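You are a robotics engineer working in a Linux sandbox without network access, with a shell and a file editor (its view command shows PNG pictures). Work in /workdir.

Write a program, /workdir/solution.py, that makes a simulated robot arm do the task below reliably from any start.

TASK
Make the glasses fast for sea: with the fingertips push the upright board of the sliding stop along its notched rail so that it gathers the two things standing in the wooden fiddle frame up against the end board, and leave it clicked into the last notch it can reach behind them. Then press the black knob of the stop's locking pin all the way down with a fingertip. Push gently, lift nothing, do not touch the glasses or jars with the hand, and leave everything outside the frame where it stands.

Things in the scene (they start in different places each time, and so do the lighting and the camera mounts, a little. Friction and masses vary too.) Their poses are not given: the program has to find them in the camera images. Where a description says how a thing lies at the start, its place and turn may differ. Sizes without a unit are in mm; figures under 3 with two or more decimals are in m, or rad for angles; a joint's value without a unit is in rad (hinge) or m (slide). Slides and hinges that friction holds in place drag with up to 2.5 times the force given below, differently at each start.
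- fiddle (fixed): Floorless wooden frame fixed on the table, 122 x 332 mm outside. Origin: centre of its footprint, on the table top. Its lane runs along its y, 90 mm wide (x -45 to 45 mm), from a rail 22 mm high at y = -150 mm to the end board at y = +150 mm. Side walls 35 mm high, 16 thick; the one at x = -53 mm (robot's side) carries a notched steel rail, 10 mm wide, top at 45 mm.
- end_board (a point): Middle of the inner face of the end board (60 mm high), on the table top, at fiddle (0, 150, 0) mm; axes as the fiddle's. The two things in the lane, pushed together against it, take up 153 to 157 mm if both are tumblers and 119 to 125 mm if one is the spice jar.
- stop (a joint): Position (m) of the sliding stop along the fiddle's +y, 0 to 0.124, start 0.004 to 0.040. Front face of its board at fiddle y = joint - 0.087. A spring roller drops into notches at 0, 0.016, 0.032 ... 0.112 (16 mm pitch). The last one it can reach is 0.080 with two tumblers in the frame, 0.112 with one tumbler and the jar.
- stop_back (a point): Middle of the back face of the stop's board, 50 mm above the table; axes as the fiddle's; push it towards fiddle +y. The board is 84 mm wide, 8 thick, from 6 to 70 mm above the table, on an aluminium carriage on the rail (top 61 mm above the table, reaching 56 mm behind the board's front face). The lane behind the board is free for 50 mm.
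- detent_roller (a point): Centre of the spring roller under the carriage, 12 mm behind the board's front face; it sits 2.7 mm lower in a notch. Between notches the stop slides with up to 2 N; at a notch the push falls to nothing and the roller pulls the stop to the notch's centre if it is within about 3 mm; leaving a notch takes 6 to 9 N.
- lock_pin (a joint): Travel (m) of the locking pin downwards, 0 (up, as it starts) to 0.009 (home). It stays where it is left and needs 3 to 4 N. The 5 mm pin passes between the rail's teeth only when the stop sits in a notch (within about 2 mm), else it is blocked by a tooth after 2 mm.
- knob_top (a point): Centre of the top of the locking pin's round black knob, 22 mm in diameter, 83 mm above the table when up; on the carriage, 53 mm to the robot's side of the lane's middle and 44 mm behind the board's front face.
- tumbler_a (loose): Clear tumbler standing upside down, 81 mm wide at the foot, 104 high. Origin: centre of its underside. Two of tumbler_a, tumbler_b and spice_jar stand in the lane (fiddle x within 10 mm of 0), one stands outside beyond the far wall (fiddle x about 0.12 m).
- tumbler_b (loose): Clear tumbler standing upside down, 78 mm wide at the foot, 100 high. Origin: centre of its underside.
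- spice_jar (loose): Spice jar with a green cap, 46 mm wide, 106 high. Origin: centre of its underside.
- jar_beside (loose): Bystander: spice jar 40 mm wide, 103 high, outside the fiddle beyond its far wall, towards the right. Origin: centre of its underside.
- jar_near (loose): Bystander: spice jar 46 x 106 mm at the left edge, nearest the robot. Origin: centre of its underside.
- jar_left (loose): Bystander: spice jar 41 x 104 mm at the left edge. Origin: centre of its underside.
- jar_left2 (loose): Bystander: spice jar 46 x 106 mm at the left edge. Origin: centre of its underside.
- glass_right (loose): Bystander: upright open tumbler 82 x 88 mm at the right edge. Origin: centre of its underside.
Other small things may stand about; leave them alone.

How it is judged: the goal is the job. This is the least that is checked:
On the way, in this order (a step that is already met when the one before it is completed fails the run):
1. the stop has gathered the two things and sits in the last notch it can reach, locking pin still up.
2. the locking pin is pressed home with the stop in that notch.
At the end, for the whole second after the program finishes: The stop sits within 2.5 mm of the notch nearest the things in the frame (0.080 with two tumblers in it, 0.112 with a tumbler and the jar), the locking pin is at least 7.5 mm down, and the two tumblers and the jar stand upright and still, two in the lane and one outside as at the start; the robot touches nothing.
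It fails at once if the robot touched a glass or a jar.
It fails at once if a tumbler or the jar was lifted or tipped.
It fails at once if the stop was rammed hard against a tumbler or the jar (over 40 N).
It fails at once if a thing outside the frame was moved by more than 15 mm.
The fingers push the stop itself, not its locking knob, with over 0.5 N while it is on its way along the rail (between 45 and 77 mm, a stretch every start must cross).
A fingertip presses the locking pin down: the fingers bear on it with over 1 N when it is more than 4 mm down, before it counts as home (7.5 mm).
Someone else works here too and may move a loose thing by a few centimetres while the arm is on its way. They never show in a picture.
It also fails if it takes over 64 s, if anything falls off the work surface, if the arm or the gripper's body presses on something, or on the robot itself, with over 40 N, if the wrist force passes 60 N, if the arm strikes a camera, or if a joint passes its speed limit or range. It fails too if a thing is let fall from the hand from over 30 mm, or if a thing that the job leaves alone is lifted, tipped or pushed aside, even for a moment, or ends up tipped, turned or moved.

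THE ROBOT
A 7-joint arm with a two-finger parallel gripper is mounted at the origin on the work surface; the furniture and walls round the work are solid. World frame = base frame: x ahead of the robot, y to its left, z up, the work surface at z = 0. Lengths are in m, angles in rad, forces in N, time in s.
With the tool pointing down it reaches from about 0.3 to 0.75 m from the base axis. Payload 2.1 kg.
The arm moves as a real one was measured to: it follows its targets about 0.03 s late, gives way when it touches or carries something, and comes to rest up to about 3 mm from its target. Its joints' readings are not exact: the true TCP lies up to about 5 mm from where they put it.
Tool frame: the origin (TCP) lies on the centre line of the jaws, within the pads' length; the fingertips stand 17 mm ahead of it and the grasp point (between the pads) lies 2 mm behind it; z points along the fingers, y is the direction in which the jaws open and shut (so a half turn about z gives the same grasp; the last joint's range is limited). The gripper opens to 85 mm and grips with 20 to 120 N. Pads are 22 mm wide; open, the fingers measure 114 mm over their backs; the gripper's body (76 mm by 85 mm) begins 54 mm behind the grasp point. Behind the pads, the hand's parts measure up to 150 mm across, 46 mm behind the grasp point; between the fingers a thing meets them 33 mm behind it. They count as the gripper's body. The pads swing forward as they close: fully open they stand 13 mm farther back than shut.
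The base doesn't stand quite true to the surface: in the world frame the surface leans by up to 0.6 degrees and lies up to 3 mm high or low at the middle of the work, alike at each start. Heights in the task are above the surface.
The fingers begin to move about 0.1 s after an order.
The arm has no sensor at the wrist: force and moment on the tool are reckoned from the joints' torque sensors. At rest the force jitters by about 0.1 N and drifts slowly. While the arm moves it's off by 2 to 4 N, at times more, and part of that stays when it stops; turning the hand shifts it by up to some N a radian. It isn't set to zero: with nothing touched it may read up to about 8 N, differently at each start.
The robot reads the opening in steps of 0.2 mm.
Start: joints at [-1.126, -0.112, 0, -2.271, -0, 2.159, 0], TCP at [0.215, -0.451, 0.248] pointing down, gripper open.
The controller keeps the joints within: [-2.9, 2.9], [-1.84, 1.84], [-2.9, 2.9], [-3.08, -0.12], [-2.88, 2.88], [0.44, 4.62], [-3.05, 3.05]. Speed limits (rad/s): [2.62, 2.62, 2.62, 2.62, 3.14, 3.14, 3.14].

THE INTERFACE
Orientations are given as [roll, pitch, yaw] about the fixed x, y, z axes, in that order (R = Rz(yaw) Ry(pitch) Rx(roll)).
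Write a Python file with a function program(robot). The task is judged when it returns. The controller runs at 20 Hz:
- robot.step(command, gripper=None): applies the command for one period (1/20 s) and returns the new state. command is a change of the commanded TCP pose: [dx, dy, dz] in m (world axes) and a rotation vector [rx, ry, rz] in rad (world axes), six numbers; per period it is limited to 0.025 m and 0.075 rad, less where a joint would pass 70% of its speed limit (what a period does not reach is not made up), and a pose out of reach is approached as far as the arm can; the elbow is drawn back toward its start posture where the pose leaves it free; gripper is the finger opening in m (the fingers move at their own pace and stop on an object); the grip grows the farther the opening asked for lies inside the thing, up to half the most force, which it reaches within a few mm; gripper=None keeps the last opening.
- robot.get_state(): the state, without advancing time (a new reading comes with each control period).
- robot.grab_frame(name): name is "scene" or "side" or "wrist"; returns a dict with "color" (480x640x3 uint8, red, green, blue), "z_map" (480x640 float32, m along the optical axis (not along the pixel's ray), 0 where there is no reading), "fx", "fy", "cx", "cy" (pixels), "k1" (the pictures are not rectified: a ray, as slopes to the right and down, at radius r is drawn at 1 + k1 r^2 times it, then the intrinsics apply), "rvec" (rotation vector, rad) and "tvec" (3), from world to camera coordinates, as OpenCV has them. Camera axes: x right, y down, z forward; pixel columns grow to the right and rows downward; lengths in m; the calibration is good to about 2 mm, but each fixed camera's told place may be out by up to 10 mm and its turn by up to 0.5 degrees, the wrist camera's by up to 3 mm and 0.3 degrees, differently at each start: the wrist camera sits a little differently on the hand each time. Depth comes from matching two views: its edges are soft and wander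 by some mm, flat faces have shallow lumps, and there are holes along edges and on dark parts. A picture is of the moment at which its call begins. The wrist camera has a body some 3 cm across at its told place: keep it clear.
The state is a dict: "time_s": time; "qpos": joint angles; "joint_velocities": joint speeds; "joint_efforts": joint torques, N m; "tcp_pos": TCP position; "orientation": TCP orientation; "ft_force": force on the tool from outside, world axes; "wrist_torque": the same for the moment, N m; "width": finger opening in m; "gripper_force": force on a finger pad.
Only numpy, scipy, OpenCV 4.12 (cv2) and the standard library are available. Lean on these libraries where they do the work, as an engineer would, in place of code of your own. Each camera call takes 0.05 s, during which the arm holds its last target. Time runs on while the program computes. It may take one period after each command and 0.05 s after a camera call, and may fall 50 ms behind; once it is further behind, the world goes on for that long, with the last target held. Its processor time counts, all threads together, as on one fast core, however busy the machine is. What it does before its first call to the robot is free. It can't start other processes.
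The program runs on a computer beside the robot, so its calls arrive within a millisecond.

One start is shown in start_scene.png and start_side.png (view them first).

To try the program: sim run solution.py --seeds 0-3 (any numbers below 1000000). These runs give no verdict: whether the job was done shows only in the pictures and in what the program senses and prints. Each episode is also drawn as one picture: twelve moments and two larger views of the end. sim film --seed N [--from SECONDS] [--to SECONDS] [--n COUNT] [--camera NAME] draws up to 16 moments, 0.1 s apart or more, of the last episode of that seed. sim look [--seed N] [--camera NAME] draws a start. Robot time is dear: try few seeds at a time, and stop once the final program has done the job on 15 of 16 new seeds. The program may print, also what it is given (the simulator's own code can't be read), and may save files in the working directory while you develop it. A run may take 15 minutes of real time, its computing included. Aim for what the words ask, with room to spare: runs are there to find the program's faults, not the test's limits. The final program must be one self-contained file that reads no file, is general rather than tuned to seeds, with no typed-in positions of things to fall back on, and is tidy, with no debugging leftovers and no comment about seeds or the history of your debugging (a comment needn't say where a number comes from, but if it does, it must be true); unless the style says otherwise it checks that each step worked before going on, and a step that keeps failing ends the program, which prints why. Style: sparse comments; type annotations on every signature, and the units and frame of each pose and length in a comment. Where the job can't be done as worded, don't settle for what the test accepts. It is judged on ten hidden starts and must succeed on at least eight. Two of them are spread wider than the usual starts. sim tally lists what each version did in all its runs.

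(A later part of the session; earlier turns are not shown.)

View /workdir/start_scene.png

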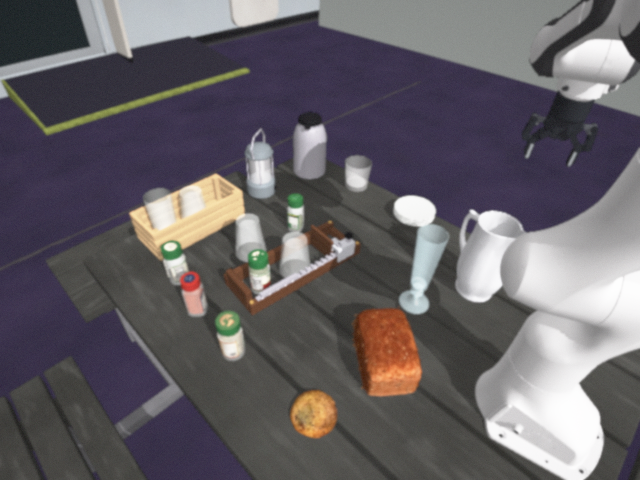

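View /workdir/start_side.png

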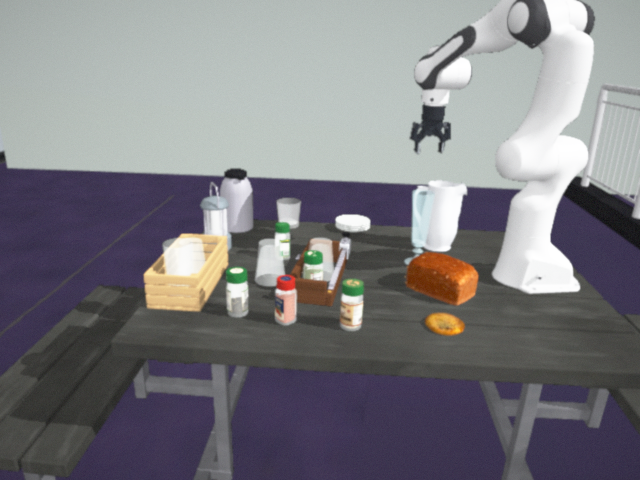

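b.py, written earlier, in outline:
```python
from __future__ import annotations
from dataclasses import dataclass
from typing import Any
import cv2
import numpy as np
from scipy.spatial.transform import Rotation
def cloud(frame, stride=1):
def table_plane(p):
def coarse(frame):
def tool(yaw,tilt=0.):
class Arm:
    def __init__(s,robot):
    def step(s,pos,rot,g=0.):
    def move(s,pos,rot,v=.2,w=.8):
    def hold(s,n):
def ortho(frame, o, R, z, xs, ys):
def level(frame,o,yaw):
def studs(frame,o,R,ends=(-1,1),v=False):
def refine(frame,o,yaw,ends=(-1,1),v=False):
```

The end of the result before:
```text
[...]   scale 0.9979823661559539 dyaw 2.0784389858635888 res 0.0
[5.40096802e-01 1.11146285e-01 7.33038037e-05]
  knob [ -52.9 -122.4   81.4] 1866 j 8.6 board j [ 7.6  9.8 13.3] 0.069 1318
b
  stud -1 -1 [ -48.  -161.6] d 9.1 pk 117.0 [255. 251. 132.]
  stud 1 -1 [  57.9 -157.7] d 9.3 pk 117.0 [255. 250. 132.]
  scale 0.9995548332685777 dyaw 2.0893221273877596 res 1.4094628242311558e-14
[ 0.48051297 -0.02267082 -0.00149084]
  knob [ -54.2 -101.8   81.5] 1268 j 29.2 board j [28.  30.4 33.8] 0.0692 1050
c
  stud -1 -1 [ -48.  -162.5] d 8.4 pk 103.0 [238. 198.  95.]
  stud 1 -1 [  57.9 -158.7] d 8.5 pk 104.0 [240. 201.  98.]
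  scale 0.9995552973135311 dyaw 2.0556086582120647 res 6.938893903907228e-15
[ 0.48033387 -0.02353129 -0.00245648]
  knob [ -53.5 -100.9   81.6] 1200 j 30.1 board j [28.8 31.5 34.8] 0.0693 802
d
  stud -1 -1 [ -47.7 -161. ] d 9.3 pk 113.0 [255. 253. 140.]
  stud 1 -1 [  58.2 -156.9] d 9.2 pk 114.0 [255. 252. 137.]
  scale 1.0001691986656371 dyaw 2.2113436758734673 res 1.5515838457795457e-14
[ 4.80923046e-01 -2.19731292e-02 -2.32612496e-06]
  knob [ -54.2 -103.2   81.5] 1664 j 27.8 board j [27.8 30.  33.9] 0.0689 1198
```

```bash
cd /workdir; cat b.py > cap2.py; cat >> cap2.py <<'E'
import pickle,time,os
def program(robot):
    F={'scene':robot.grab_frame('scene')}
    (sc,x,y,yaw),c=coarse(F['scene']);print(sc,x,y,yaw,c)
    a=Arm(robot);R=Rotation.from_euler('z',yaw);o=np.array([x,y,0])
    def save(): pickle.dump((a.log,F,o,R,yaw),open(f'/workdir/d/c2_{x*1000:.0f}_{y*1000:.0f}.pkl','wb'))
    a.move(a.pos+[0.05,0,.08],a.rot)
    a.move(o+R.apply([0.04,0.019,.30]),tool(yaw-np.pi/2),.3,1.2);a.hold(6);F['a']=robot.grab_frame('wrist');save()
    o,R,yaw=refine(F['a'],o,yaw,v=True);k=stop(F['a'],o,R)
    p,col=cloud(F['a']);q=R.inv().apply(p-o);m=(np.abs(q[:,0])<.04)&(np.abs(q[:,1])<.15)&(q[:,2]>.09)&(q[:,2]<.12)
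    cc=col[m].astype(int);gr=((cc[:,1]>1.3*cc[:,0])&(cc[:,1]>1.2*cc[:,2])).mean();print('green',gr)
    tgt=.112 if gr>.05 else .08
    a.move(o+R.apply([-0.01,-.07,.19]),tool(yaw),.2,1.2);a.hold(6);F['b']=robot.grab_frame('wrist')
    o,R,yaw=refine(F['b'],o,yaw,(-1,),True);k=stop(F['b'],o,R);j=k[1]+.1315
    T=tool(yaw,.35);tip=T.apply([.011,0,.017])
    P=lambda j,z=.055:o+R.apply([.006,j-.095,z])-tip
    a.move(P(j-.012,.13),T);a.move(P(j-.012),T,.1);a.hold(8);F['c']=robot.grab_frame('wrist')
    f0=np.mean([s['ft_force'] for _,s in a.log[-4:]],0);F['i0']=len(a.log);F['j']=j;F['tip']=tip;F['tgt']=tgt;F['f0']=f0
    for jj in np.arange(j-.012,tgt+.002,.0005):
        a.step(P(jj),T)
        if np.linalg.norm(a.state['ft_force']-f0)>22: print('force');break
    a.hold(10);F['d']=robot.grab_frame('wrist')
    for jj in np.arange(jj,jj-.012,-.0005): a.step(P(jj),T)
    a.hold(6);F['i1']=len(a.log)
    a.move(P(jj-.005,.14),T,.1)
    a.move(o+R.apply([-0.01,-.04,.22]),tool(yaw),.2,1.2);a.hold(6);F['e']=robot.grab_frame('wrist');save()
    o2,R2,_=refine(F['e'],o,yaw,(-1,),True);k=stop(F['e'],o2,R2)
    a.move(o+R.apply([0.04,0.019,.30]),tool(yaw-np.pi/2),.3,1.2);a.hold(6);F['f']=robot.grab_frame('wrist');save()
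    o2,R2,_=refine(F['f'],o,yaw,v=True);k=stop(F['f'],o2,R2)
E
sim run cap2.py --seeds 0-1
```

```text
seed 0: ran (23.67 s, 0.33 s of it while the program computed)
  peaks (forces smoothed over 0.04 s; joint_speed as a share of its limit): {'wrist_N': 9.27, 'joint_speed': 0.4}
  printed:
    0.72848046 0.552 -0.08800000000000002 -0.24434609527920614 [-0.01075584  0.00146673  0.00524197]
      stud -1 -1 [ -36.6 -152. ] d 9.0 pk 72.0 [163. 135.  67.]
      stud 1 -1 [  69.3 -147.2] d 8.9 pk 116.0 [251. 231. 114.]
      stud -1 1 [-49.5 163.2] d 8.9 pk 117.0 [253. 240. 122.]
      stud 1 1 [ 56.2 167.6] d 9.0 pk 116.0 [252. 236. 121.]
      scale 0.9979218271461445 dyaw 2.3792699983142227 res 0.25113534641348945
      knob [ -53.  -106.5   81.4] 595 j 24.5 board j [21.3 24.5 27.2] 0.0691 593
    green 0.0
      stud -1 -1 [ -56.9 -154.9] d 8.7 pk 73.0 [180. 151.  78.]
      stud 1 -1 [  49.  -154.8] d 8.9 pk 75.0 [183. 151.  78.]
      scale 0.999138979052779 dyaw 0.05728565494858483 res 1.3884564071392491e-14
      knob [ -52.2 -108.2   81.4] 1336 j 22.8 board j [19.4 21.8 24.9] 0.0692 1107
      stud -1 -1 [ -52.9 -156.6] d 6.6 pk 71.0 [173. 143.  72.]
      stud 1 -1 [  52.9 -156.4] d 6.6 pk 115.0 [254. 243. 128.]
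      scale 0.9973551064400094 dyaw 0.09403122177475776 res 1.3877787807814457e-14
      knob [-51.9 -53.5  81.3] 909 j 77.5 board j [74.  76.3 79.8] 0.069 871
      stud -1 -1 [ -48.6 -160.6] d 8.7 pk 116.0 [249. 227. 111.]
      stud 1 -1 [  57.  -160.5] d 8.8 pk 116.0 [251. 231. 116.]
      stud -1 1 [-48.8 154.6] d 8.8 pk 117.0 [254. 242. 125.]
      stud 1 1 [ 56.9 154.6] d 8.9 pk 117.0 [252. 236. 119.]
      scale 0.9973642817721916 dyaw 0.028377205837879477 res 0.06382500517382202
      knob [-53.1 -49.6  81.2] 608 j 81.4 board j [78.2 80.7 82.9] 0.0694 496
seed 1: ran (28.97 s, 0.38 s of it while the program computed)
  peaks (forces smoothed over 0.04 s; joint_speed as a share of its limit): {'wrist_N': 9.31, 'joint_speed': 0.41}
  printed:
    0.8433747 0.54 0.10799999999999998 0.17453292519943295 [-0.00320244 -0.00078172 -0.00419775]
      stud -1 -1 [ -50.8 -161.1] d 8.8 pk 117.0 [254. 232. 115.]
      stud 1 -1 [  54.9 -157.7] d 8.9 pk 119.0 [255. 238. 119.]
      stud -1 1 [-61.4 153.9] d 8.7 pk 67.0 [185. 138.  71.]
      stud 1 1 [ 44.4 157.5] d 8.7 pk 112.0 [253. 226. 114.]
      scale 0.9977615511825414 dyaw 1.9163596619989216 res 0.08648872269560261
      knob [ -52.9 -117.9   81.4] 703 j 13.1 board j [10.  12.9 15.5] 0.0691 581
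    green 0.2974640825378459
      stud -1 -1 [ -54.5 -153.1] d 8.6 pk 113.0 [254. 232. 119.]
      stud 1 -1 [  51.2 -153.1] d 8.7 pk 116.0 [255. 238. 122.]
      scale 0.9978250117038655 dyaw 0.01291888961951091 res 1.3879481873708965e-14
      knob [ -51.8 -119.8   81.4] 1325 j 11.2 board j [ 7.5 10.  13.2] 0.0692 1164
      stud -1 -1 [ -52.8 -156.6] d 6.7 pk 114.0 [254. 233. 120.]
      stud 1 -1 [  53.1 -156.6] d 6.6 pk 116.0 [255. 238. 122.]
      scale 0.9984044023407422 dyaw 0.0032136166232808443 res 1.3877787807814457e-14
      knob [-51.7 -21.5  81.5] 937 j 109.5 board j [106.1 109.1 115.3] 0.0692 1024
      stud -1 -1 [ -51.1 -162.4] d 8.7 pk 117.0 [254. 229. 113.]
      stud 1 -1 [  54.6 -162.4] d 8.8 pk 119.0 [254. 233. 115.]
      stud -1 1 [-51.2 152.9] d 8.6 pk 64.0 [181. 135.  73.]
      stud 1 1 [ 54.7 152.9] d 8.6 pk 111.0 [253. 223. 112.]
      scale 0.997892055131536 dyaw -0.0028714004106492864 res 0.03575395922358823
      knob [-52.8 -18.8  81.5] 714 j 112.2 board j [109.1 112.1 115.7] 0.0693 631
seed 0 drawn, picture: /workdir/pics/film_7_0.png
seed 1 drawn, picture: /workdir/pics/film_7_1.png
2 run
```

```bash
cd /workdir; cat > an2.py <<'E'
from b import *
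import pickle,glob
rows=[];pl=[]
for g in sorted(glob.glob('d/c2*')):
  l,F,o,R,yaw=pickle.load(open(g,'rb'))
  rows.append(np.hstack([F[k]['color'][...,::-1] for k in 'adf']))
  L=l[F['i0']:F['i1']]
  c=np.array([R.inv().apply(p+F['tip']-o)[1]+.095 for p,s in L])*1000
  m=np.array([R.inv().apply(s['tcp_pos']+Rotation.from_euler('xyz',s['orientation']).apply([.011,0,.017])-o) for p,s in L])*1000;m[:,1]+=95
  f=np.array([-R.inv().apply(s['ft_force']-F['f0']) for p,s in L])
  im=np.full((400,1920,3),255,np.uint8)
  X=lambda j:(j+5)*15;Y=lambda f:320-f*25
  for n in range(0,113,16): cv2.line(im,(X(n),0),(X(n),400),(180,180,180));cv2.putText(im,str(n),(X(n),12),0,.5,(0,0,0))
  for n in range(-2,12,2): cv2.line(im,(0,Y(n)),(1920,Y(n)),(220,220,220) if n else (0,0,0))
  for v,col in ((f[:,1],(0,0,255)),(c-m[:,1],(255,0,0)),(f[:,2],(0,160,0))):
    pts=np.column_stack([X(m[:,1]),Y(v)]).astype(np.int32);cv2.polylines(im,[pts],False,col)
    for p in pts: cv2.circle(im,tuple(map(int,p)),2,col)
  pl.append(im);print(g,F['j'])
  for i in range(len(L)-60,len(L),2): print(c[i].round(1),m[i].round(1),f[i].round(1))
cv2.imwrite('d/m.png',np.vstack(rows+pl))
E
python3 an2.py
```

View /workdir/d/m.png

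```text
d/c2_540_108.pkl 0.011696936971422905
104.2 [ 5.9 96.  54.8] [ 1.1 10.4  0. ]
105.2 [ 5.9 96.2 54.8] [ 1.  10.6 -0. ]
106.2 [ 5.9 97.9 54.8] [0.2 7.5 0.6]
107.2 [  5.9 102.7  54.8] [-0.9  2.3  2.4]
108.2 [  6.  106.3  54.8] [-1.   1.8  1.9]
109.2 [  6.  106.9  54.8] [-0.9  1.9  1.6]
110.2 [  6.  107.3  54.8] [-0.9  2.3  1.4]
111.2 [  5.9 108.9  54.8] [-0.3  1.7  1.1]
112.2 [  6.  110.3  54.8] [-0.4  1.9  1.6]
113.2 [  6.  111.1  54.8] [-0.4  2.7  1.4]
113.7 [  6.  111.1  54.8] [-0.4  3.   1.4]
113.7 [  6.  111.1  54.8] [-0.5  3.1  1.3]
113.7 [  6.  111.1  54.8] [-0.4  3.1  1.3]
113.7 [  6.  111.1  54.8] [-0.4  3.2  1.3]
113.7 [  6.  111.1  54.8] [-0.4  3.2  1.3]
113.7 [  6.  111.1  54.8] [-0.3  3.3  1.3]
112.7 [  6.  111.   54.8] [-0.3  2.5  1.3]
111.7 [  6.  110.8  54.8] [-0.7  1.6  1.2]
110.7 [  6.  110.   54.7] [-0.1  1.6  1.3]
109.7 [  6.  108.9  54.6] [-0.2  1.6  1.7]
108.7 [  5.9 107.9  54.5] [-0.3  1.4  1.6]
107.7 [  5.9 107.   54.4] [-0.3  1.4  1.5]
106.7 [  5.8 106.1  54.3] [-0.4  1.3  1.4]
105.7 [  5.8 105.1  54.2] [-0.3  1.1  1.3]
104.7 [  5.9 104.   54.3] [-0.2  1.1  0.7]
103.7 [  5.9 103.   54.3] [0.  0.6 0.8]
102.7 [  5.9 102.   54.4] [-0.4  0.4  0.8]
102.2 [  5.8 101.1  54.5] [-0.6  0.8  0.6]
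102.2 [  5.8 101.   54.5] [-0.8  0.3  0.5]
102.2 [  5.8 101.   54.5] [-0.6  0.4  0.5]
d/c2_552_-88.pkl 0.023322155391957963
72.3 [ 6.3 63.9 54.7] [ 3.1 10.1 -0.4]
73.3 [ 6.3 64.7 54.7] [2.3 8.4 0.1]
74.3 [ 6.3 68.3 54.8] [1.5 3.3 1.2]
75.3 [ 6.4 73.3 54.8] [2.1 2.  0.5]
76.3 [ 6.4 74.7 54.8] [ 2.4  1.8 -0.1]
77.3 [ 6.4 74.8 54.8] [ 2.2  2.4 -0.1]
78.3 [ 6.3 75.6 54.8] [2.  2.1 0.2]
79.3 [ 6.3 77.5 54.8] [2.4 2.1 0.4]
80.3 [ 6.4 78.7 54.7] [1.7 1.9 0.4]
81.3 [ 6.4 78.9 54.7] [1.4 2.4 0.4]
81.8 [ 6.4 79.  54.7] [1.9 3.4 0.3]
81.8 [ 6.4 79.  54.7] [1.7 3.2 0.7]
81.8 [ 6.4 79.  54.7] [1.8 3.2 0.6]
81.8 [ 6.4 79.  54.7] [1.8 3.2 0.6]
81.8 [ 6.4 79.  54.7] [1.8 3.3 0.5]
81.8 [ 6.4 79.  54.7] [1.9 3.4 0.6]
80.8 [ 6.4 78.9 54.7] [1.7 2.5 0.5]
79.8 [ 6.4 78.8 54.7] [1.6 1.5 0.6]
78.8 [ 6.4 78.4 54.7] [1.7 1.2 0.7]
77.8 [ 6.4 77.3 54.6] [1.7 1.  1.1]
76.8 [ 6.4 76.3 54.4] [1.3 0.9 0.9]
75.8 [ 6.3 75.5 54.3] [1.3 1.2 1.1]
74.8 [ 6.3 74.5 54.3] [1.1 0.7 0.4]
73.8 [ 6.3 73.3 54.2] [1.3 0.9 0.7]
72.8 [ 6.3 72.3 54.2] [1.1 1.1 0.9]
71.8 [ 6.3 71.4 54.2] [1.1 1.3 0.9]
70.8 [ 6.3 70.4 54.3] [1.2 1.9 1.2]
70.3 [ 6.3 69.5 54.4] [1.3 2.3 1.8]
70.3 [ 6.2 69.3 54.4] [1.5 2.1 2. ]
70.3 [ 6.2 69.3 54.4] [1.7 2.  2. ]
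```

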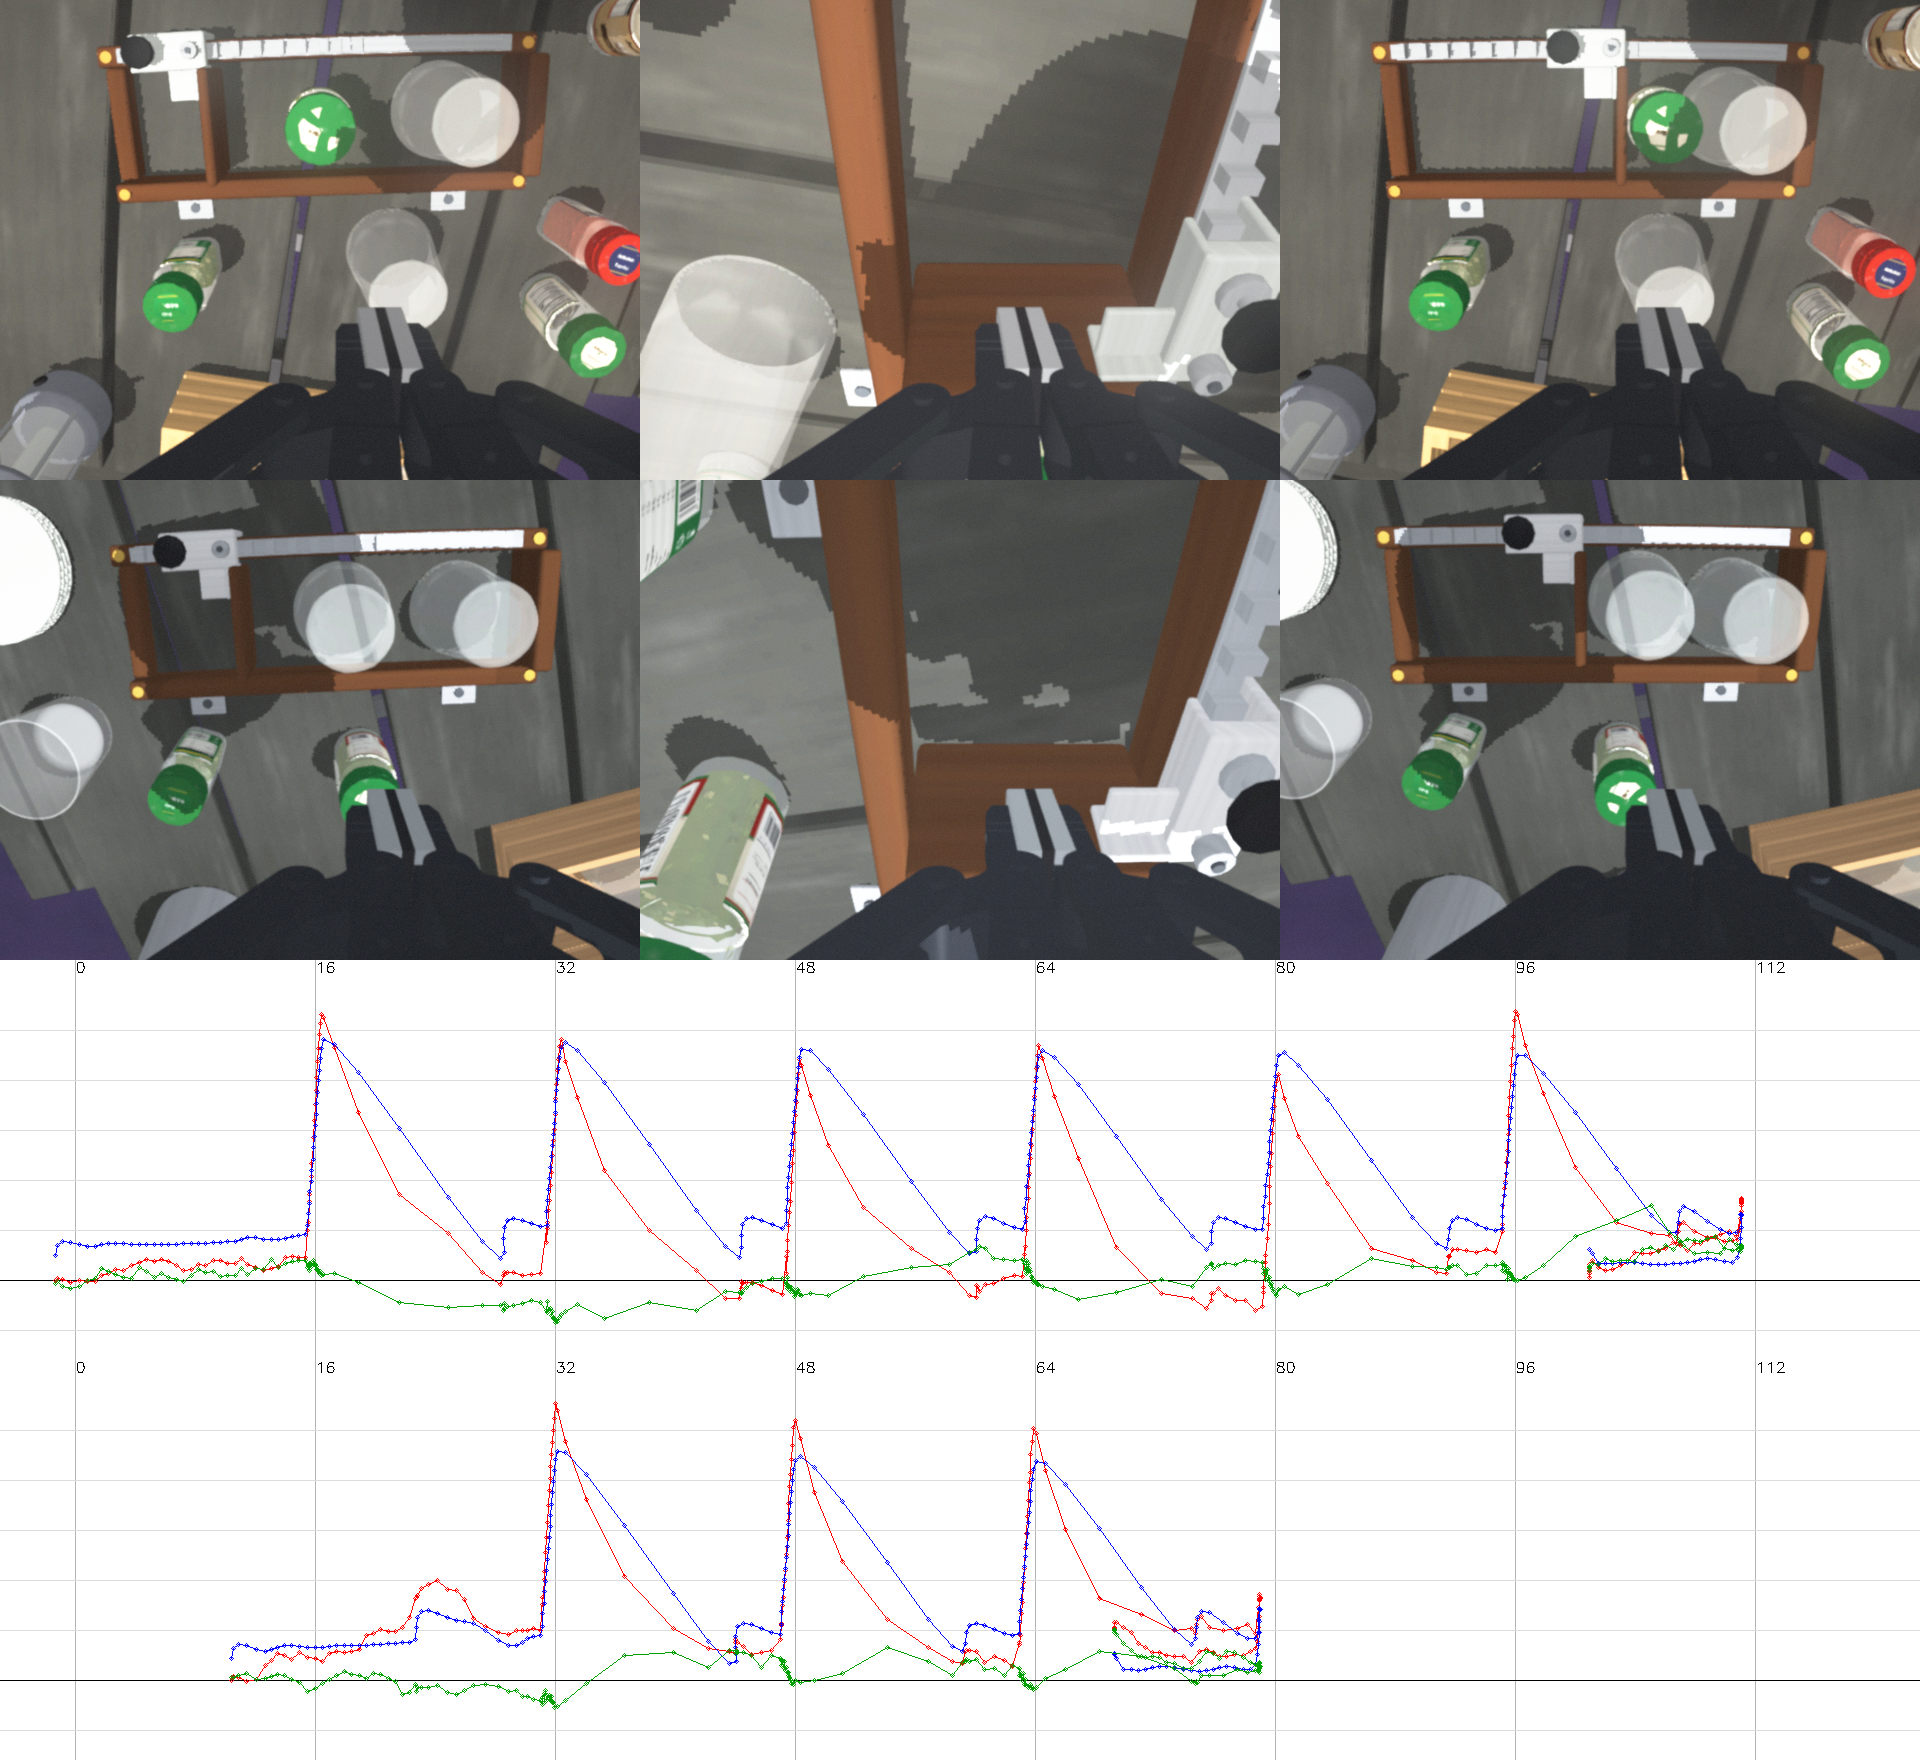

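```bash
cd /workdir; cat > solution.py <<'E'
"""Push the fiddle's sliding stop into its last notch, then press its locking pin home.

Lengths are in m, angles in rad, forces in N, times in s. "World" is the robot's base frame.
"Fiddle" has its origin at the centre of the footprint on the table, y along the lane, z up.
A "joint" is a position of the stop along fiddle +y, as the task counts it.
"""
from __future__ import annotations

from dataclasses import dataclass
from itertools import combinations
from typing import Any

import cv2
import numpy as np
from scipy.spatial.transform import Rotation

Array = np.ndarray
Frame = dict[str, Any]

PERIOD = 0.05  # s
ATTEMPTS = 3

# The fiddle and its stop: m, fiddle frame.
HALF_WIDTH, HALF_LENGTH, WALL_THICKNESS, WALL_TOP = 0.061, 0.166, 0.016, 0.035
STUDS = np.array([[-0.053, -0.158], [0.053, -0.158], [-0.053, 0.158], [0.053, 0.158]])  # brass
STUD_DIAMETER = 0.009
PITCH, NOTCH_TUMBLERS, NOTCH_JAR, JOINT_MAX = 0.016, 0.080, 0.112, 0.124
BOARD_BACK_Y, BOARD_MIDDLE_Y, KNOB_Y = -0.095, -0.091, -0.131  # at joint 0
BOARD_TOP, KNOB_X, KNOB_TOP, PIN_TRAVEL, JAR_TOP = 0.070, -0.053, 0.083, 0.009, 0.106

# Points of the shut fingers: m, tool frame.
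FINGERTIP = np.array([0.0, 0.0, 0.017])
LEADING_EDGE = np.array([0.011, 0.0, 0.017])

# TCP positions for the wrist camera's views: m, fiddle frame.
OVERVIEWS = np.array([[0.040, 0.019, 0.300], [0.055, 0.000, 0.340], [0.030, 0.040, 0.320]])
CLOSE_VIEWS = np.array([[-0.010, -0.075, 0.190], [0.015, -0.090, 0.210], [-0.030, -0.100, 0.200]])

TRAVEL_HEIGHT = 0.33  # m, world z of the TCP over the clutter
HOVER_HEIGHT = 0.135  # m, fiddle z of the fingertips over the glasses
PUSH_X, PUSH_Z = 0.006, 0.055  # m, fiddle frame: clear of the carriage's bracket
PUSH_LEAN = 0.35  # rad; keeps the whole hand behind the fingertips, away from the glasses
STANDOFF = 0.012  # m, gap between fingers and stop before and after a contact
CREEP = 0.0006  # m per period while in contact
PUSH_FORCE_LIMIT = 25.0  # N
BUMP_FORCE = 12.0  # N
PRESS_FORCES = (14.0, 20.0, 25.0)  # N, one for each attempt
NOTCH_TOLERANCE = 0.003  # m along the rail


class StepFailed(Exception):
    """A step did not work; the message says why."""


@dataclass(frozen=True)
class Pose:
    """A frame's origin (m) and rotation in the world."""

    pos: Array
    rot: Rotation

    def to_world(self, points: Array | list[float]) -> Array:
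        return self.pos + self.rot.apply(points)

    def to_local(self, points: Array) -> Array:
        return self.rot.inv().apply(points - self.pos)


@dataclass(frozen=True)
class Survey:
    """What one overview shows."""

    fiddle: Pose  # world
    joint: float  # m, where the stop is
    notch: float  # m, joint of the last notch it can reach
    knob_top: float  # m, fiddle z


@dataclass(frozen=True)
class Seat:
    """How the hand stands when the stop is held in a notch: m along fiddle y, from that notch."""

    reached: float  # the fingers' edge by the arm's readings
    commanded: float  # farthest target that does not push the stop out again


# Vision


def point_cloud(frame: Frame) -> Array:
    """Depth readings as points (m, world)."""
    rows, cols = np.nonzero(frame["z_map"] > 0)
    if len(rows) == 0:
        raise StepFailed("the camera gave no depth")
    pixels = np.column_stack([cols, rows]).astype(np.float32)
    rays = cv2.undistortPoints(pixels[:, None], *intrinsics(frame))[:, 0]
    points = np.column_stack([rays, np.ones(len(rays))]) * frame["z_map"][rows, cols, None]
    return (points - frame["tvec"]) @ cv2.Rodrigues(frame["rvec"])[0]


def intrinsics(frame: Frame) -> tuple[Array, Array]:
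    matrix = [[frame["fx"], 0, frame["cx"]], [0, frame["fy"], frame["cy"]], [0, 0, 1]]
    return np.array(matrix), np.array([frame["k1"], 0, 0, 0])


def plan_view(frame: Frame, fiddle: Pose, xs: Array, ys: Array, z: float) -> Array:
    """Colours on the grid xs by ys at height z (m, fiddle frame); black outside the picture."""
    grid = np.stack(np.meshgrid(xs, ys, [z], indexing="ij"), -1).reshape(-1, 3)
    pixels = cv2.projectPoints(fiddle.to_world(grid), frame["rvec"], frame["tvec"],
                               *intrinsics(frame))[0]
    lookup = pixels.reshape(len(xs), len(ys), 2).astype(np.float32)
    return cv2.remap(frame["color"], lookup, None, cv2.INTER_LINEAR).astype(np.float32)


def fit_table(points: Array) -> Array:
    """Coefficients of the table's plane z = a x + b y + c among points (m, world)."""
    low = points[np.abs(points[:, 2]) < 0.025][::7]
    if len(low) < 200:
        raise StepFailed("the table is not in view")
    design = np.column_stack([low[:, :2], np.ones(len(low))])
    plane = np.array([0.0, 0.0, np.median(low[:, 2])])
    for tolerance in (0.012, 0.006, 0.003, 0.003):
        near = np.abs(design @ plane - low[:, 2]) < tolerance
        plane = np.linalg.lstsq(design[near], low[near, 2], rcond=None)[0]
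    return plane


def find_fiddle(frame: Frame) -> Pose:
    """Rough fiddle pose (world): the best match of a ring of low walls to a height map."""
    cell, corner, shape = 0.004, np.array([0.15, -0.55]), (170, 275)  # m, world: the arm's reach
    points = point_cloud(frame)
    cells = np.floor((points[:, :2] - corner) / cell).astype(int)
    inside = ((cells >= 0) & (cells < shape)).all(1) & (points[:, 2] > -0.03)
    points, cells = points[inside], cells[inside]
    plane = fit_table(points)
    top = np.full(shape, -np.inf)
    np.maximum.at(top, tuple(cells.T), points[:, 2] - points[:, :2] @ plane[:2] - plane[2])
    seen, wall = np.isfinite(top), (top > 0.018) & (top < 0.075)
    wall_votes = np.where(wall, 1.0, -1.0 * seen).astype(np.float32)
    bare_votes = np.where(wall, -1.0, seen & (top < 0.012)).astype(np.float32)

    dx, dy = np.mgrid[-50:51, -50:51] * cell
    matches = []
    for yaw in np.radians(np.arange(-60, 61, 2)):
        outside = np.maximum(np.abs(dx * np.cos(yaw) + dy * np.sin(yaw)) - HALF_WIDTH,
                             np.abs(dy * np.cos(yaw) - dx * np.sin(yaw)) - HALF_LENGTH)
        from_wall = np.abs(outside + WALL_THICKNESS / 2) - WALL_THICKNESS / 2
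        ring = from_wall < 0
        margin = (from_wall > 0.004) & (outside > -0.028) & (outside < 0.020)
        score = sum(cv2.filter2D(votes, -1, mask / mask.sum(), borderType=cv2.BORDER_CONSTANT)
                    for votes, mask in ((wall_votes, ring), (bare_votes, margin)))
        matches.append((score.max(), yaw, np.unravel_index(score.argmax(), shape)))
    best, yaw, index = max(matches)
    if best < 0.35:
        raise StepFailed("no fiddle in the scene camera's picture")
    return Pose(np.append(corner + (np.array(index) + 0.5) * cell, 0.0),
                Rotation.from_euler("z", yaw))


def set_on_table(fiddle: Pose, points: Array) -> Pose:
    """The fiddle's pose, laid on the table as the points (m, world) show it."""
    a, b, c = fit_table(points[np.linalg.norm(points - fiddle.pos, axis=1) < 0.25])
    x, y, _ = fiddle.pos
    yaw = fiddle.rot.as_euler("xyz")[2]
    return Pose(np.array([x, y, a * x + b * y + c]),
                Rotation.from_rotvec([b, -a, 0]) * Rotation.from_euler("z", yaw))


def find_stud(frame: Frame, fiddle: Pose, expected: Array) -> Array | None:
    """Centre of the brass stud near the expected place (both m, fiddle xy), if one shows."""
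    cell = 0.0005  # m
    offsets = np.arange(-0.034, 0.034, cell)
    image = plan_view(frame, fiddle, expected[0] + offsets, expected[1] + offsets, WALL_TOP)
    red, green, blue = cv2.split(cv2.GaussianBlur(image, (0, 0), 1.0))
    brass = (green - 0.37 * red - 0.63 * blue) * (red > 0.9 * green)  # near 0 on grey and wood
    radius = STUD_DIAMETER / 2 / cell
    half = round(1.5 * radius)
    disc = np.hypot(*np.mgrid[-half:half + 1, -half:half + 1]) < radius
    contrast = cv2.filter2D(brass, -1, disc / disc.sum() - ~disc / (~disc).sum())
    peak = np.unravel_index(contrast.argmax(), contrast.shape)
    if contrast[peak] < 8:
        return None
    return expected + offsets[list(peak)]


def align_to_studs(frame: Frame, fiddle: Pose, studs: Array, turn: bool) -> Pose:
    """Shift (and turn) the fiddle's pose onto its studs (m, fiddle xy); one of four may be lost."""
    found = [(complex(*stud), complex(*seen)) for stud in studs
             if (seen := find_stud(frame, fiddle, stud)) is not None]
    for count in range(len(found), min(len(studs), 3) - 1, -1):
        for pairs in combinations(found, count):
            model, seen = np.array(pairs).T
            angle = np.angle(np.vdot(model - model.mean(), seen - seen.mean())) if turn else 0.0
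            shifts = seen - model * np.exp(1j * angle)
            shift = shifts.mean()
            if np.abs(shifts - shift).max() < 0.002:
                return Pose(fiddle.to_world([shift.real, shift.imag, 0.0]),
                            fiddle.rot * Rotation.from_euler("z", angle))
    raise StepFailed("the fiddle's corner studs are not where they should be")


def measure_stop(points: Array) -> tuple[float, float]:
    """The stop's joint and the height of its knob (m) from points (m, fiddle frame)."""
    x, y, z = points.T
    board = y[(np.abs(x - 0.01) < 0.028) & (np.abs(z - BOARD_TOP) < 0.003)] - BOARD_MIDDLE_Y
    counts, edges = np.histogram(board, np.arange(-0.008, JOINT_MAX + 0.008, 0.001))
    band = np.convolve(counts, np.ones(7), "same")
    if band.max() < 60:
        raise StepFailed("the stop's board is not to be seen")
    joint = float(np.median(board[np.abs(board - edges[band.argmax()] - 0.0005) < 0.006]))
    knob = z[np.hypot(x - KNOB_X, y - joint - KNOB_Y) < 0.007]
    knob = knob[knob > BOARD_TOP - 0.005]
    if len(knob) < 15:
        raise StepFailed("the locking knob is not to be seen")
    return joint, float(np.median(knob))


def count_standing(points: Array) -> int:
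    """How many tops of upright things there are in the lane among points (m, fiddle frame)."""
    cell = 0.002  # m
    tops = points[(points[:, 2] > 0.093) & (points[:, 2] < 0.115)]
    bins = (np.arange(-0.046, 0.046, cell), np.arange(-0.15, 0.15, cell))
    mask = (np.histogram2d(tops[:, 0], tops[:, 1], bins)[0] > 0).astype(np.uint8)
    mask = cv2.morphologyEx(mask, cv2.MORPH_OPEN, np.ones((4, 4), np.uint8))
    areas = cv2.connectedComponentsWithStats(mask)[2][1:, cv2.CC_STAT_AREA] * cell**2
    return int((areas > 0.0005).sum())


def jar_in_lane(frame: Frame, fiddle: Pose) -> bool:
    cell = 0.002  # m
    xs, ys = np.arange(-0.036, 0.036, cell), np.arange(-0.09, 0.15, cell)
    red, green, blue = cv2.split(plan_view(frame, fiddle, xs, ys, JAR_TOP))
    cap = (green > 1.3 * red + 8) & (green > 1.15 * blue + 8)
    return bool(cap.sum() * cell**2 > 0.0002)


# Motion


class Arm:
    """Moves the TCP with the fingers shut and keeps track of its target (world)."""

    def __init__(self, robot: Any) -> None:
        self.robot = robot
        self.state = robot.get_state()
        self.target = self.pose()

    def pose(self) -> Pose:
        """The TCP (world) as the joints read it."""
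        return Pose(np.array(self.state["tcp_pos"]),
                    Rotation.from_euler("xyz", self.state["orientation"]))

    def force(self) -> Array:
        """Force on the tool (N, world axes), with the sensors' offset still in it."""
        return np.array(self.state["ft_force"])

    def step(self, target: Pose) -> None:
        turn = (target.rot * self.target.rot.inv()).as_rotvec()
        self.state = self.robot.step(np.concatenate([target.pos - self.target.pos, turn]), 0.0)
        self.target = target

    def settle(self, periods: int = 6) -> None:
        for _ in range(periods):
            self.step(self.target)

    def move(self, goal: Pose, speed: float = 0.25, force_limit: float = np.inf) -> None:
        """Straight, eased move to goal (world) at up to speed (m/s); backs out of a bump."""
        start, unloaded = self.target, self.force()
        turn = (goal.rot * start.rot.inv()).as_rotvec()
        seconds = 1.5 * max(np.linalg.norm(goal.pos - start.pos) / speed,
                            np.linalg.norm(turn) / 1.2, 0.2)
        for t in np.linspace(0, 1, int(np.ceil(seconds / PERIOD)) + 1)[1:]:
            share = t * t * (3 - 2 * t)
            self.step(Pose(start.pos + share * (goal.pos - start.pos),
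                           Rotation.from_rotvec(share * turn) * start.rot))
            if np.linalg.norm(self.force() - unloaded) > force_limit:
                self.move(start, speed)
                raise StepFailed("the hand met something on its way down")

    def look_from(self, goal: Pose) -> Frame:
        self.move(goal)
        self.settle()
        return self.robot.grab_frame("wrist")


def hand_at(fiddle: Pose, place: Array | list[float], heading: float = np.pi / 2,
            lean: float = 0.0, tool_point: Array = np.zeros(3)) -> Pose:
    """TCP pose (world) that puts tool_point (m, tool frame) at place (m, fiddle frame).

    The tool's x has the given heading about fiddle z; the fingers lean that way from straight down.
    """
    rot = fiddle.rot * Rotation.from_euler("xyz", [np.pi, -lean, heading])
    return Pose(fiddle.to_world(place) - rot.apply(tool_point), rot)


# The job


def survey(arm: Arm, guess: Pose) -> Survey:
    """Look at the whole fiddle from above; guess is its rough pose (world)."""
    for viewpoint in OVERVIEWS:
        frame = arm.look_from(hand_at(guess, viewpoint, heading=0.0))
        try:
            points = point_cloud(frame)
            fiddle = align_to_studs(frame, set_on_table(guess, points), STUDS, turn=True)
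            points = fiddle.to_local(points)
            joint, knob_top = measure_stop(points)
            if (standing := count_standing(points)) != 2:
                raise StepFailed(f"{standing} things seem to stand in the lane, not two")
            notch = NOTCH_JAR if jar_in_lane(frame, fiddle) else NOTCH_TUMBLERS
            return Survey(fiddle, joint, notch, knob_top)
        except StepFailed as reason:
            print(f"Overview not usable: {reason}")
    raise StepFailed("no usable overview of the fiddle")


def locate_for_contact(arm: Arm, fiddle: Pose) -> Pose:
    """The fiddle's pose (world) seen again with the hand turned as it works.

    The errors of the joints' readings change with the posture, so this pose serves the contacts.
    """
    for viewpoint in CLOSE_VIEWS:
        frame = arm.look_from(hand_at(fiddle, viewpoint))
        try:
            level = set_on_table(fiddle, point_cloud(frame))
            return align_to_studs(frame, level, STUDS[:2], turn=False)
        except StepFailed as reason:
            print(f"Close view not usable: {reason}")
    raise StepFailed("no usable close view of the fiddle")


def seat_in_notch(trace: list[tuple[float, float]], notch: float) -> Seat | None:
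    """Learn the seat from a push through notch; trace holds (commanded, reached) joints (m).

    The arm gives way while a notch holds the stop, so its lag peaks as the stop breaks out.
    """
    commanded, reached = np.array(trace).T - notch
    lag = np.where(np.abs(reached) < PITCH / 2, commanded - reached, 0.0)
    breakout = int(lag.argmax())
    held = breakout - round(0.004 / CREEP)
    if held < 0 or lag[breakout] - lag[held] < 0.0015:
        return None
    return Seat(reached[held], commanded[breakout] - 0.003)


def push_stop(arm: Arm, fiddle: Pose, view: Survey, seat: Seat | None) -> tuple[bool, Seat | None]:
    """Push the stop to its last notch; returns whether it felt seated there, and the seat."""

    def hand(joint: float, height: float = PUSH_Z) -> Pose:
        return hand_at(fiddle, [PUSH_X, joint + BOARD_BACK_Y, height],
                       lean=PUSH_LEAN, tool_point=LEADING_EDGE)

    def reached() -> float:
        return fiddle.to_local(arm.pose().to_world(LEADING_EDGE))[1] - BOARD_BACK_Y

    commanded = view.joint - STANDOFF  # m, joint
    arm.move(hand(commanded, HOVER_HEIGHT))
    arm.move(hand(commanded), 0.1, BUMP_FORCE)
    arm.settle()
    unloaded, trace = arm.force(), []
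    while np.linalg.norm(arm.force() - unloaded) < PUSH_FORCE_LIMIT:
        commanded += CREEP
        arm.step(hand(commanded))
        trace.append((commanded, reached()))
        to_go = view.notch - reached()
        if seat is None and to_go < PITCH / 2:
            seat = seat_in_notch(trace, view.notch - PITCH)
        if seat is None:
            if to_go < 0.002 or commanded > view.notch + PITCH:
                break
        elif to_go + seat.reached < 0.0002 or commanded > view.notch + seat.commanded:
            break
    arm.settle()
    seated = seat is not None and abs(reached() - view.notch - seat.reached) < 0.0015
    clear = reached() - STANDOFF
    arm.move(hand(clear), 0.06)
    arm.move(hand(clear, HOVER_HEIGHT), 0.15)
    return seated, seat


def press_pin(arm: Arm, fiddle: Pose, notch: float, force: float) -> None:
    """Press on the knob of the stop at joint notch (m) until it resists with force (N)."""

    def hand(height: float) -> Pose:
        return hand_at(fiddle, [KNOB_X, notch + KNOB_Y, height], tool_point=FINGERTIP)

    arm.move(hand(HOVER_HEIGHT))
    arm.move(hand(KNOB_TOP + STANDOFF), 0.1, BUMP_FORCE)
    arm.settle()
    unloaded = arm.force()
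    deepest = KNOB_TOP - PIN_TRAVEL - 0.025  # m, fiddle z of the target; the arm gives way
    for height in np.arange(KNOB_TOP + STANDOFF, deepest, -CREEP):
        arm.step(hand(height))
        if np.linalg.norm(arm.force() - unloaded) > force:
            break
    arm.settle()
    arm.move(hand(HOVER_HEIGHT), 0.1)


def gather(arm: Arm, fiddle: Pose, view: Survey) -> Survey:
    """Bring the stop into its last notch; returns the overview that confirms it."""
    seat = None
    for _ in range(ATTEMPTS):
        seated, seat = push_stop(arm, fiddle, view, seat)
        view = survey(arm, view.fiddle)
        miss = view.joint - view.notch  # m
        print(f"Stop seen at {view.joint * 1e3:.1f} mm, last notch at {view.notch * 1e3:.0f} mm; "
              f"{'felt' if seated else 'did not feel'} it seat")
        if abs(miss) < (NOTCH_TOLERANCE if seated else NOTCH_TOLERANCE / 2):
            return view
        if miss > NOTCH_TOLERANCE:
            raise StepFailed("the stop went past its last notch and cannot be pushed back")
    raise StepFailed("the stop would not go into its last notch")


def lock(arm: Arm, fiddle: Pose, unlocked: Survey) -> None:
    for force in PRESS_FORCES:
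        press_pin(arm, fiddle, unlocked.notch, force)
        view = survey(arm, unlocked.fiddle)
        travel = unlocked.knob_top - view.knob_top  # m
        print(f"Pin seen {travel * 1e3:.1f} mm down, stop at {view.joint * 1e3:.1f} mm")
        if abs(view.joint - unlocked.notch) > NOTCH_TOLERANCE:
            raise StepFailed("the stop left its notch while the pin was pressed")
        if travel > PIN_TRAVEL - 0.001:
            return
    raise StepFailed("the locking pin would not go home")


def program(robot: Any) -> None:
    arm = Arm(robot)
    try:
        guess = find_fiddle(robot.grab_frame("scene"))
        arm.move(Pose(np.append(arm.target.pos[:2], TRAVEL_HEIGHT), arm.target.rot))
        view = survey(arm, guess)
        fiddle = locate_for_contact(arm, view.fiddle)
        lock(arm, fiddle, gather(arm, fiddle, view))
        print("Done: the stop is locked in its last notch")
    except StepFailed as reason:
        print(f"Stopped: {reason}")
E
cat > mkdbg.sh <<'X'
cat solution.py > dbg.py; cat >> dbg.py <<'E'

import pickle as _pk
_prog=program
class _Rec:
    def __init__(s,r): s.r=r;s.log=[];s.frames=[];s.cmd=np.array(r.get_state()['tcp_pos'])
    def get_state(s): return s.r.get_state()
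    def step(s,c,g=None):
        st=s.r.step(c,g);s.cmd=s.cmd+c[:3];s.log.append((s.cmd,st));return st
    def grab_frame(s,n):
        f=s.r.grab_frame(n);s.frames.append((n,len(s.log),f));return f
_l=locate_for_contact;_S={}
def locate_for_contact(a,f):
    g=_l(a,f);_S['fid']=(g.pos,g.rot);print('fiddle',g.pos.round(4),np.degrees(g.rot.as_euler('xyz')).round(1),'shift',(f.to_local(g.pos)*1e3).round(1));return g
_s=seat_in_notch
def seat_in_notch(t,n):
    r=_s(t,n);print('seat',r);return r
def program(robot):
    r=_Rec(robot)
    try: _prog(r)
    finally:
        p=_S.get('fid',([0,np.random.rand()],))[0]
        n=f'/workdir/d/r_{p[0]*1e3:.0f}_{p[1]*1e3:.0f}.pkl';print(n)
        _pk.dump((r.log,r.frames,_S),open(n,'wb'))
E
X
cat > off.py <<'E'
from solution import *
import pickle,glob,time
for g in sorted(glob.glob('d/c2*')):
  l,F,o,R,yaw=pickle.load(open(g,'rb'))
  t=time.time();gs=find_fiddle(F['scene']);print(gs.pos,time.time()-t)
  for k in 'af':
    t=time.time();p=point_cloud(F[k]);f=align_to_studs(F[k],set_on_table(gs,p),STUDS,True);q=f.to_local(p)
    print(f.pos,measure_stop(q),count_standing(q),jar_in_lane(F[k],f),time.time()-t)
  print(align_to_studs(F['b'],set_on_table(f,point_cloud(F['b'])),STUDS[:2],False).pos,o)
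E
python3 off.py
```

```text
[0.54  0.108 0.   ] 0.5267291069030762
[ 5.37125204e-01  1.05589380e-01 -5.36842388e-04] (0.012940178403532843, 0.08173862708353447) 2 True 0.11327314376831055
[ 0.53710348  0.10571246 -0.00054934] (0.1121579406913237, 0.0819686650594292) 2 True 0.10569381713867188
[ 0.53465627  0.11005109 -0.00099132] [ 0.53451932  0.11004305 -0.00096668]
[ 0.552 -0.088  0.   ] 0.5226430892944336
[ 0.56363727 -0.08265791  0.00096088] (0.024385330144787165, 0.08186570742737834) 2 False 0.0926826000213623
[ 0.56375863 -0.08268812  0.00107476] (0.08076526749960355, 0.08163713865504046) 2 False 0.09953856468200684
[ 5.59953445e-01 -7.88448689e-02  5.12739131e-04] [ 5.60211316e-01 -7.88584440e-02  5.23556906e-04]
```

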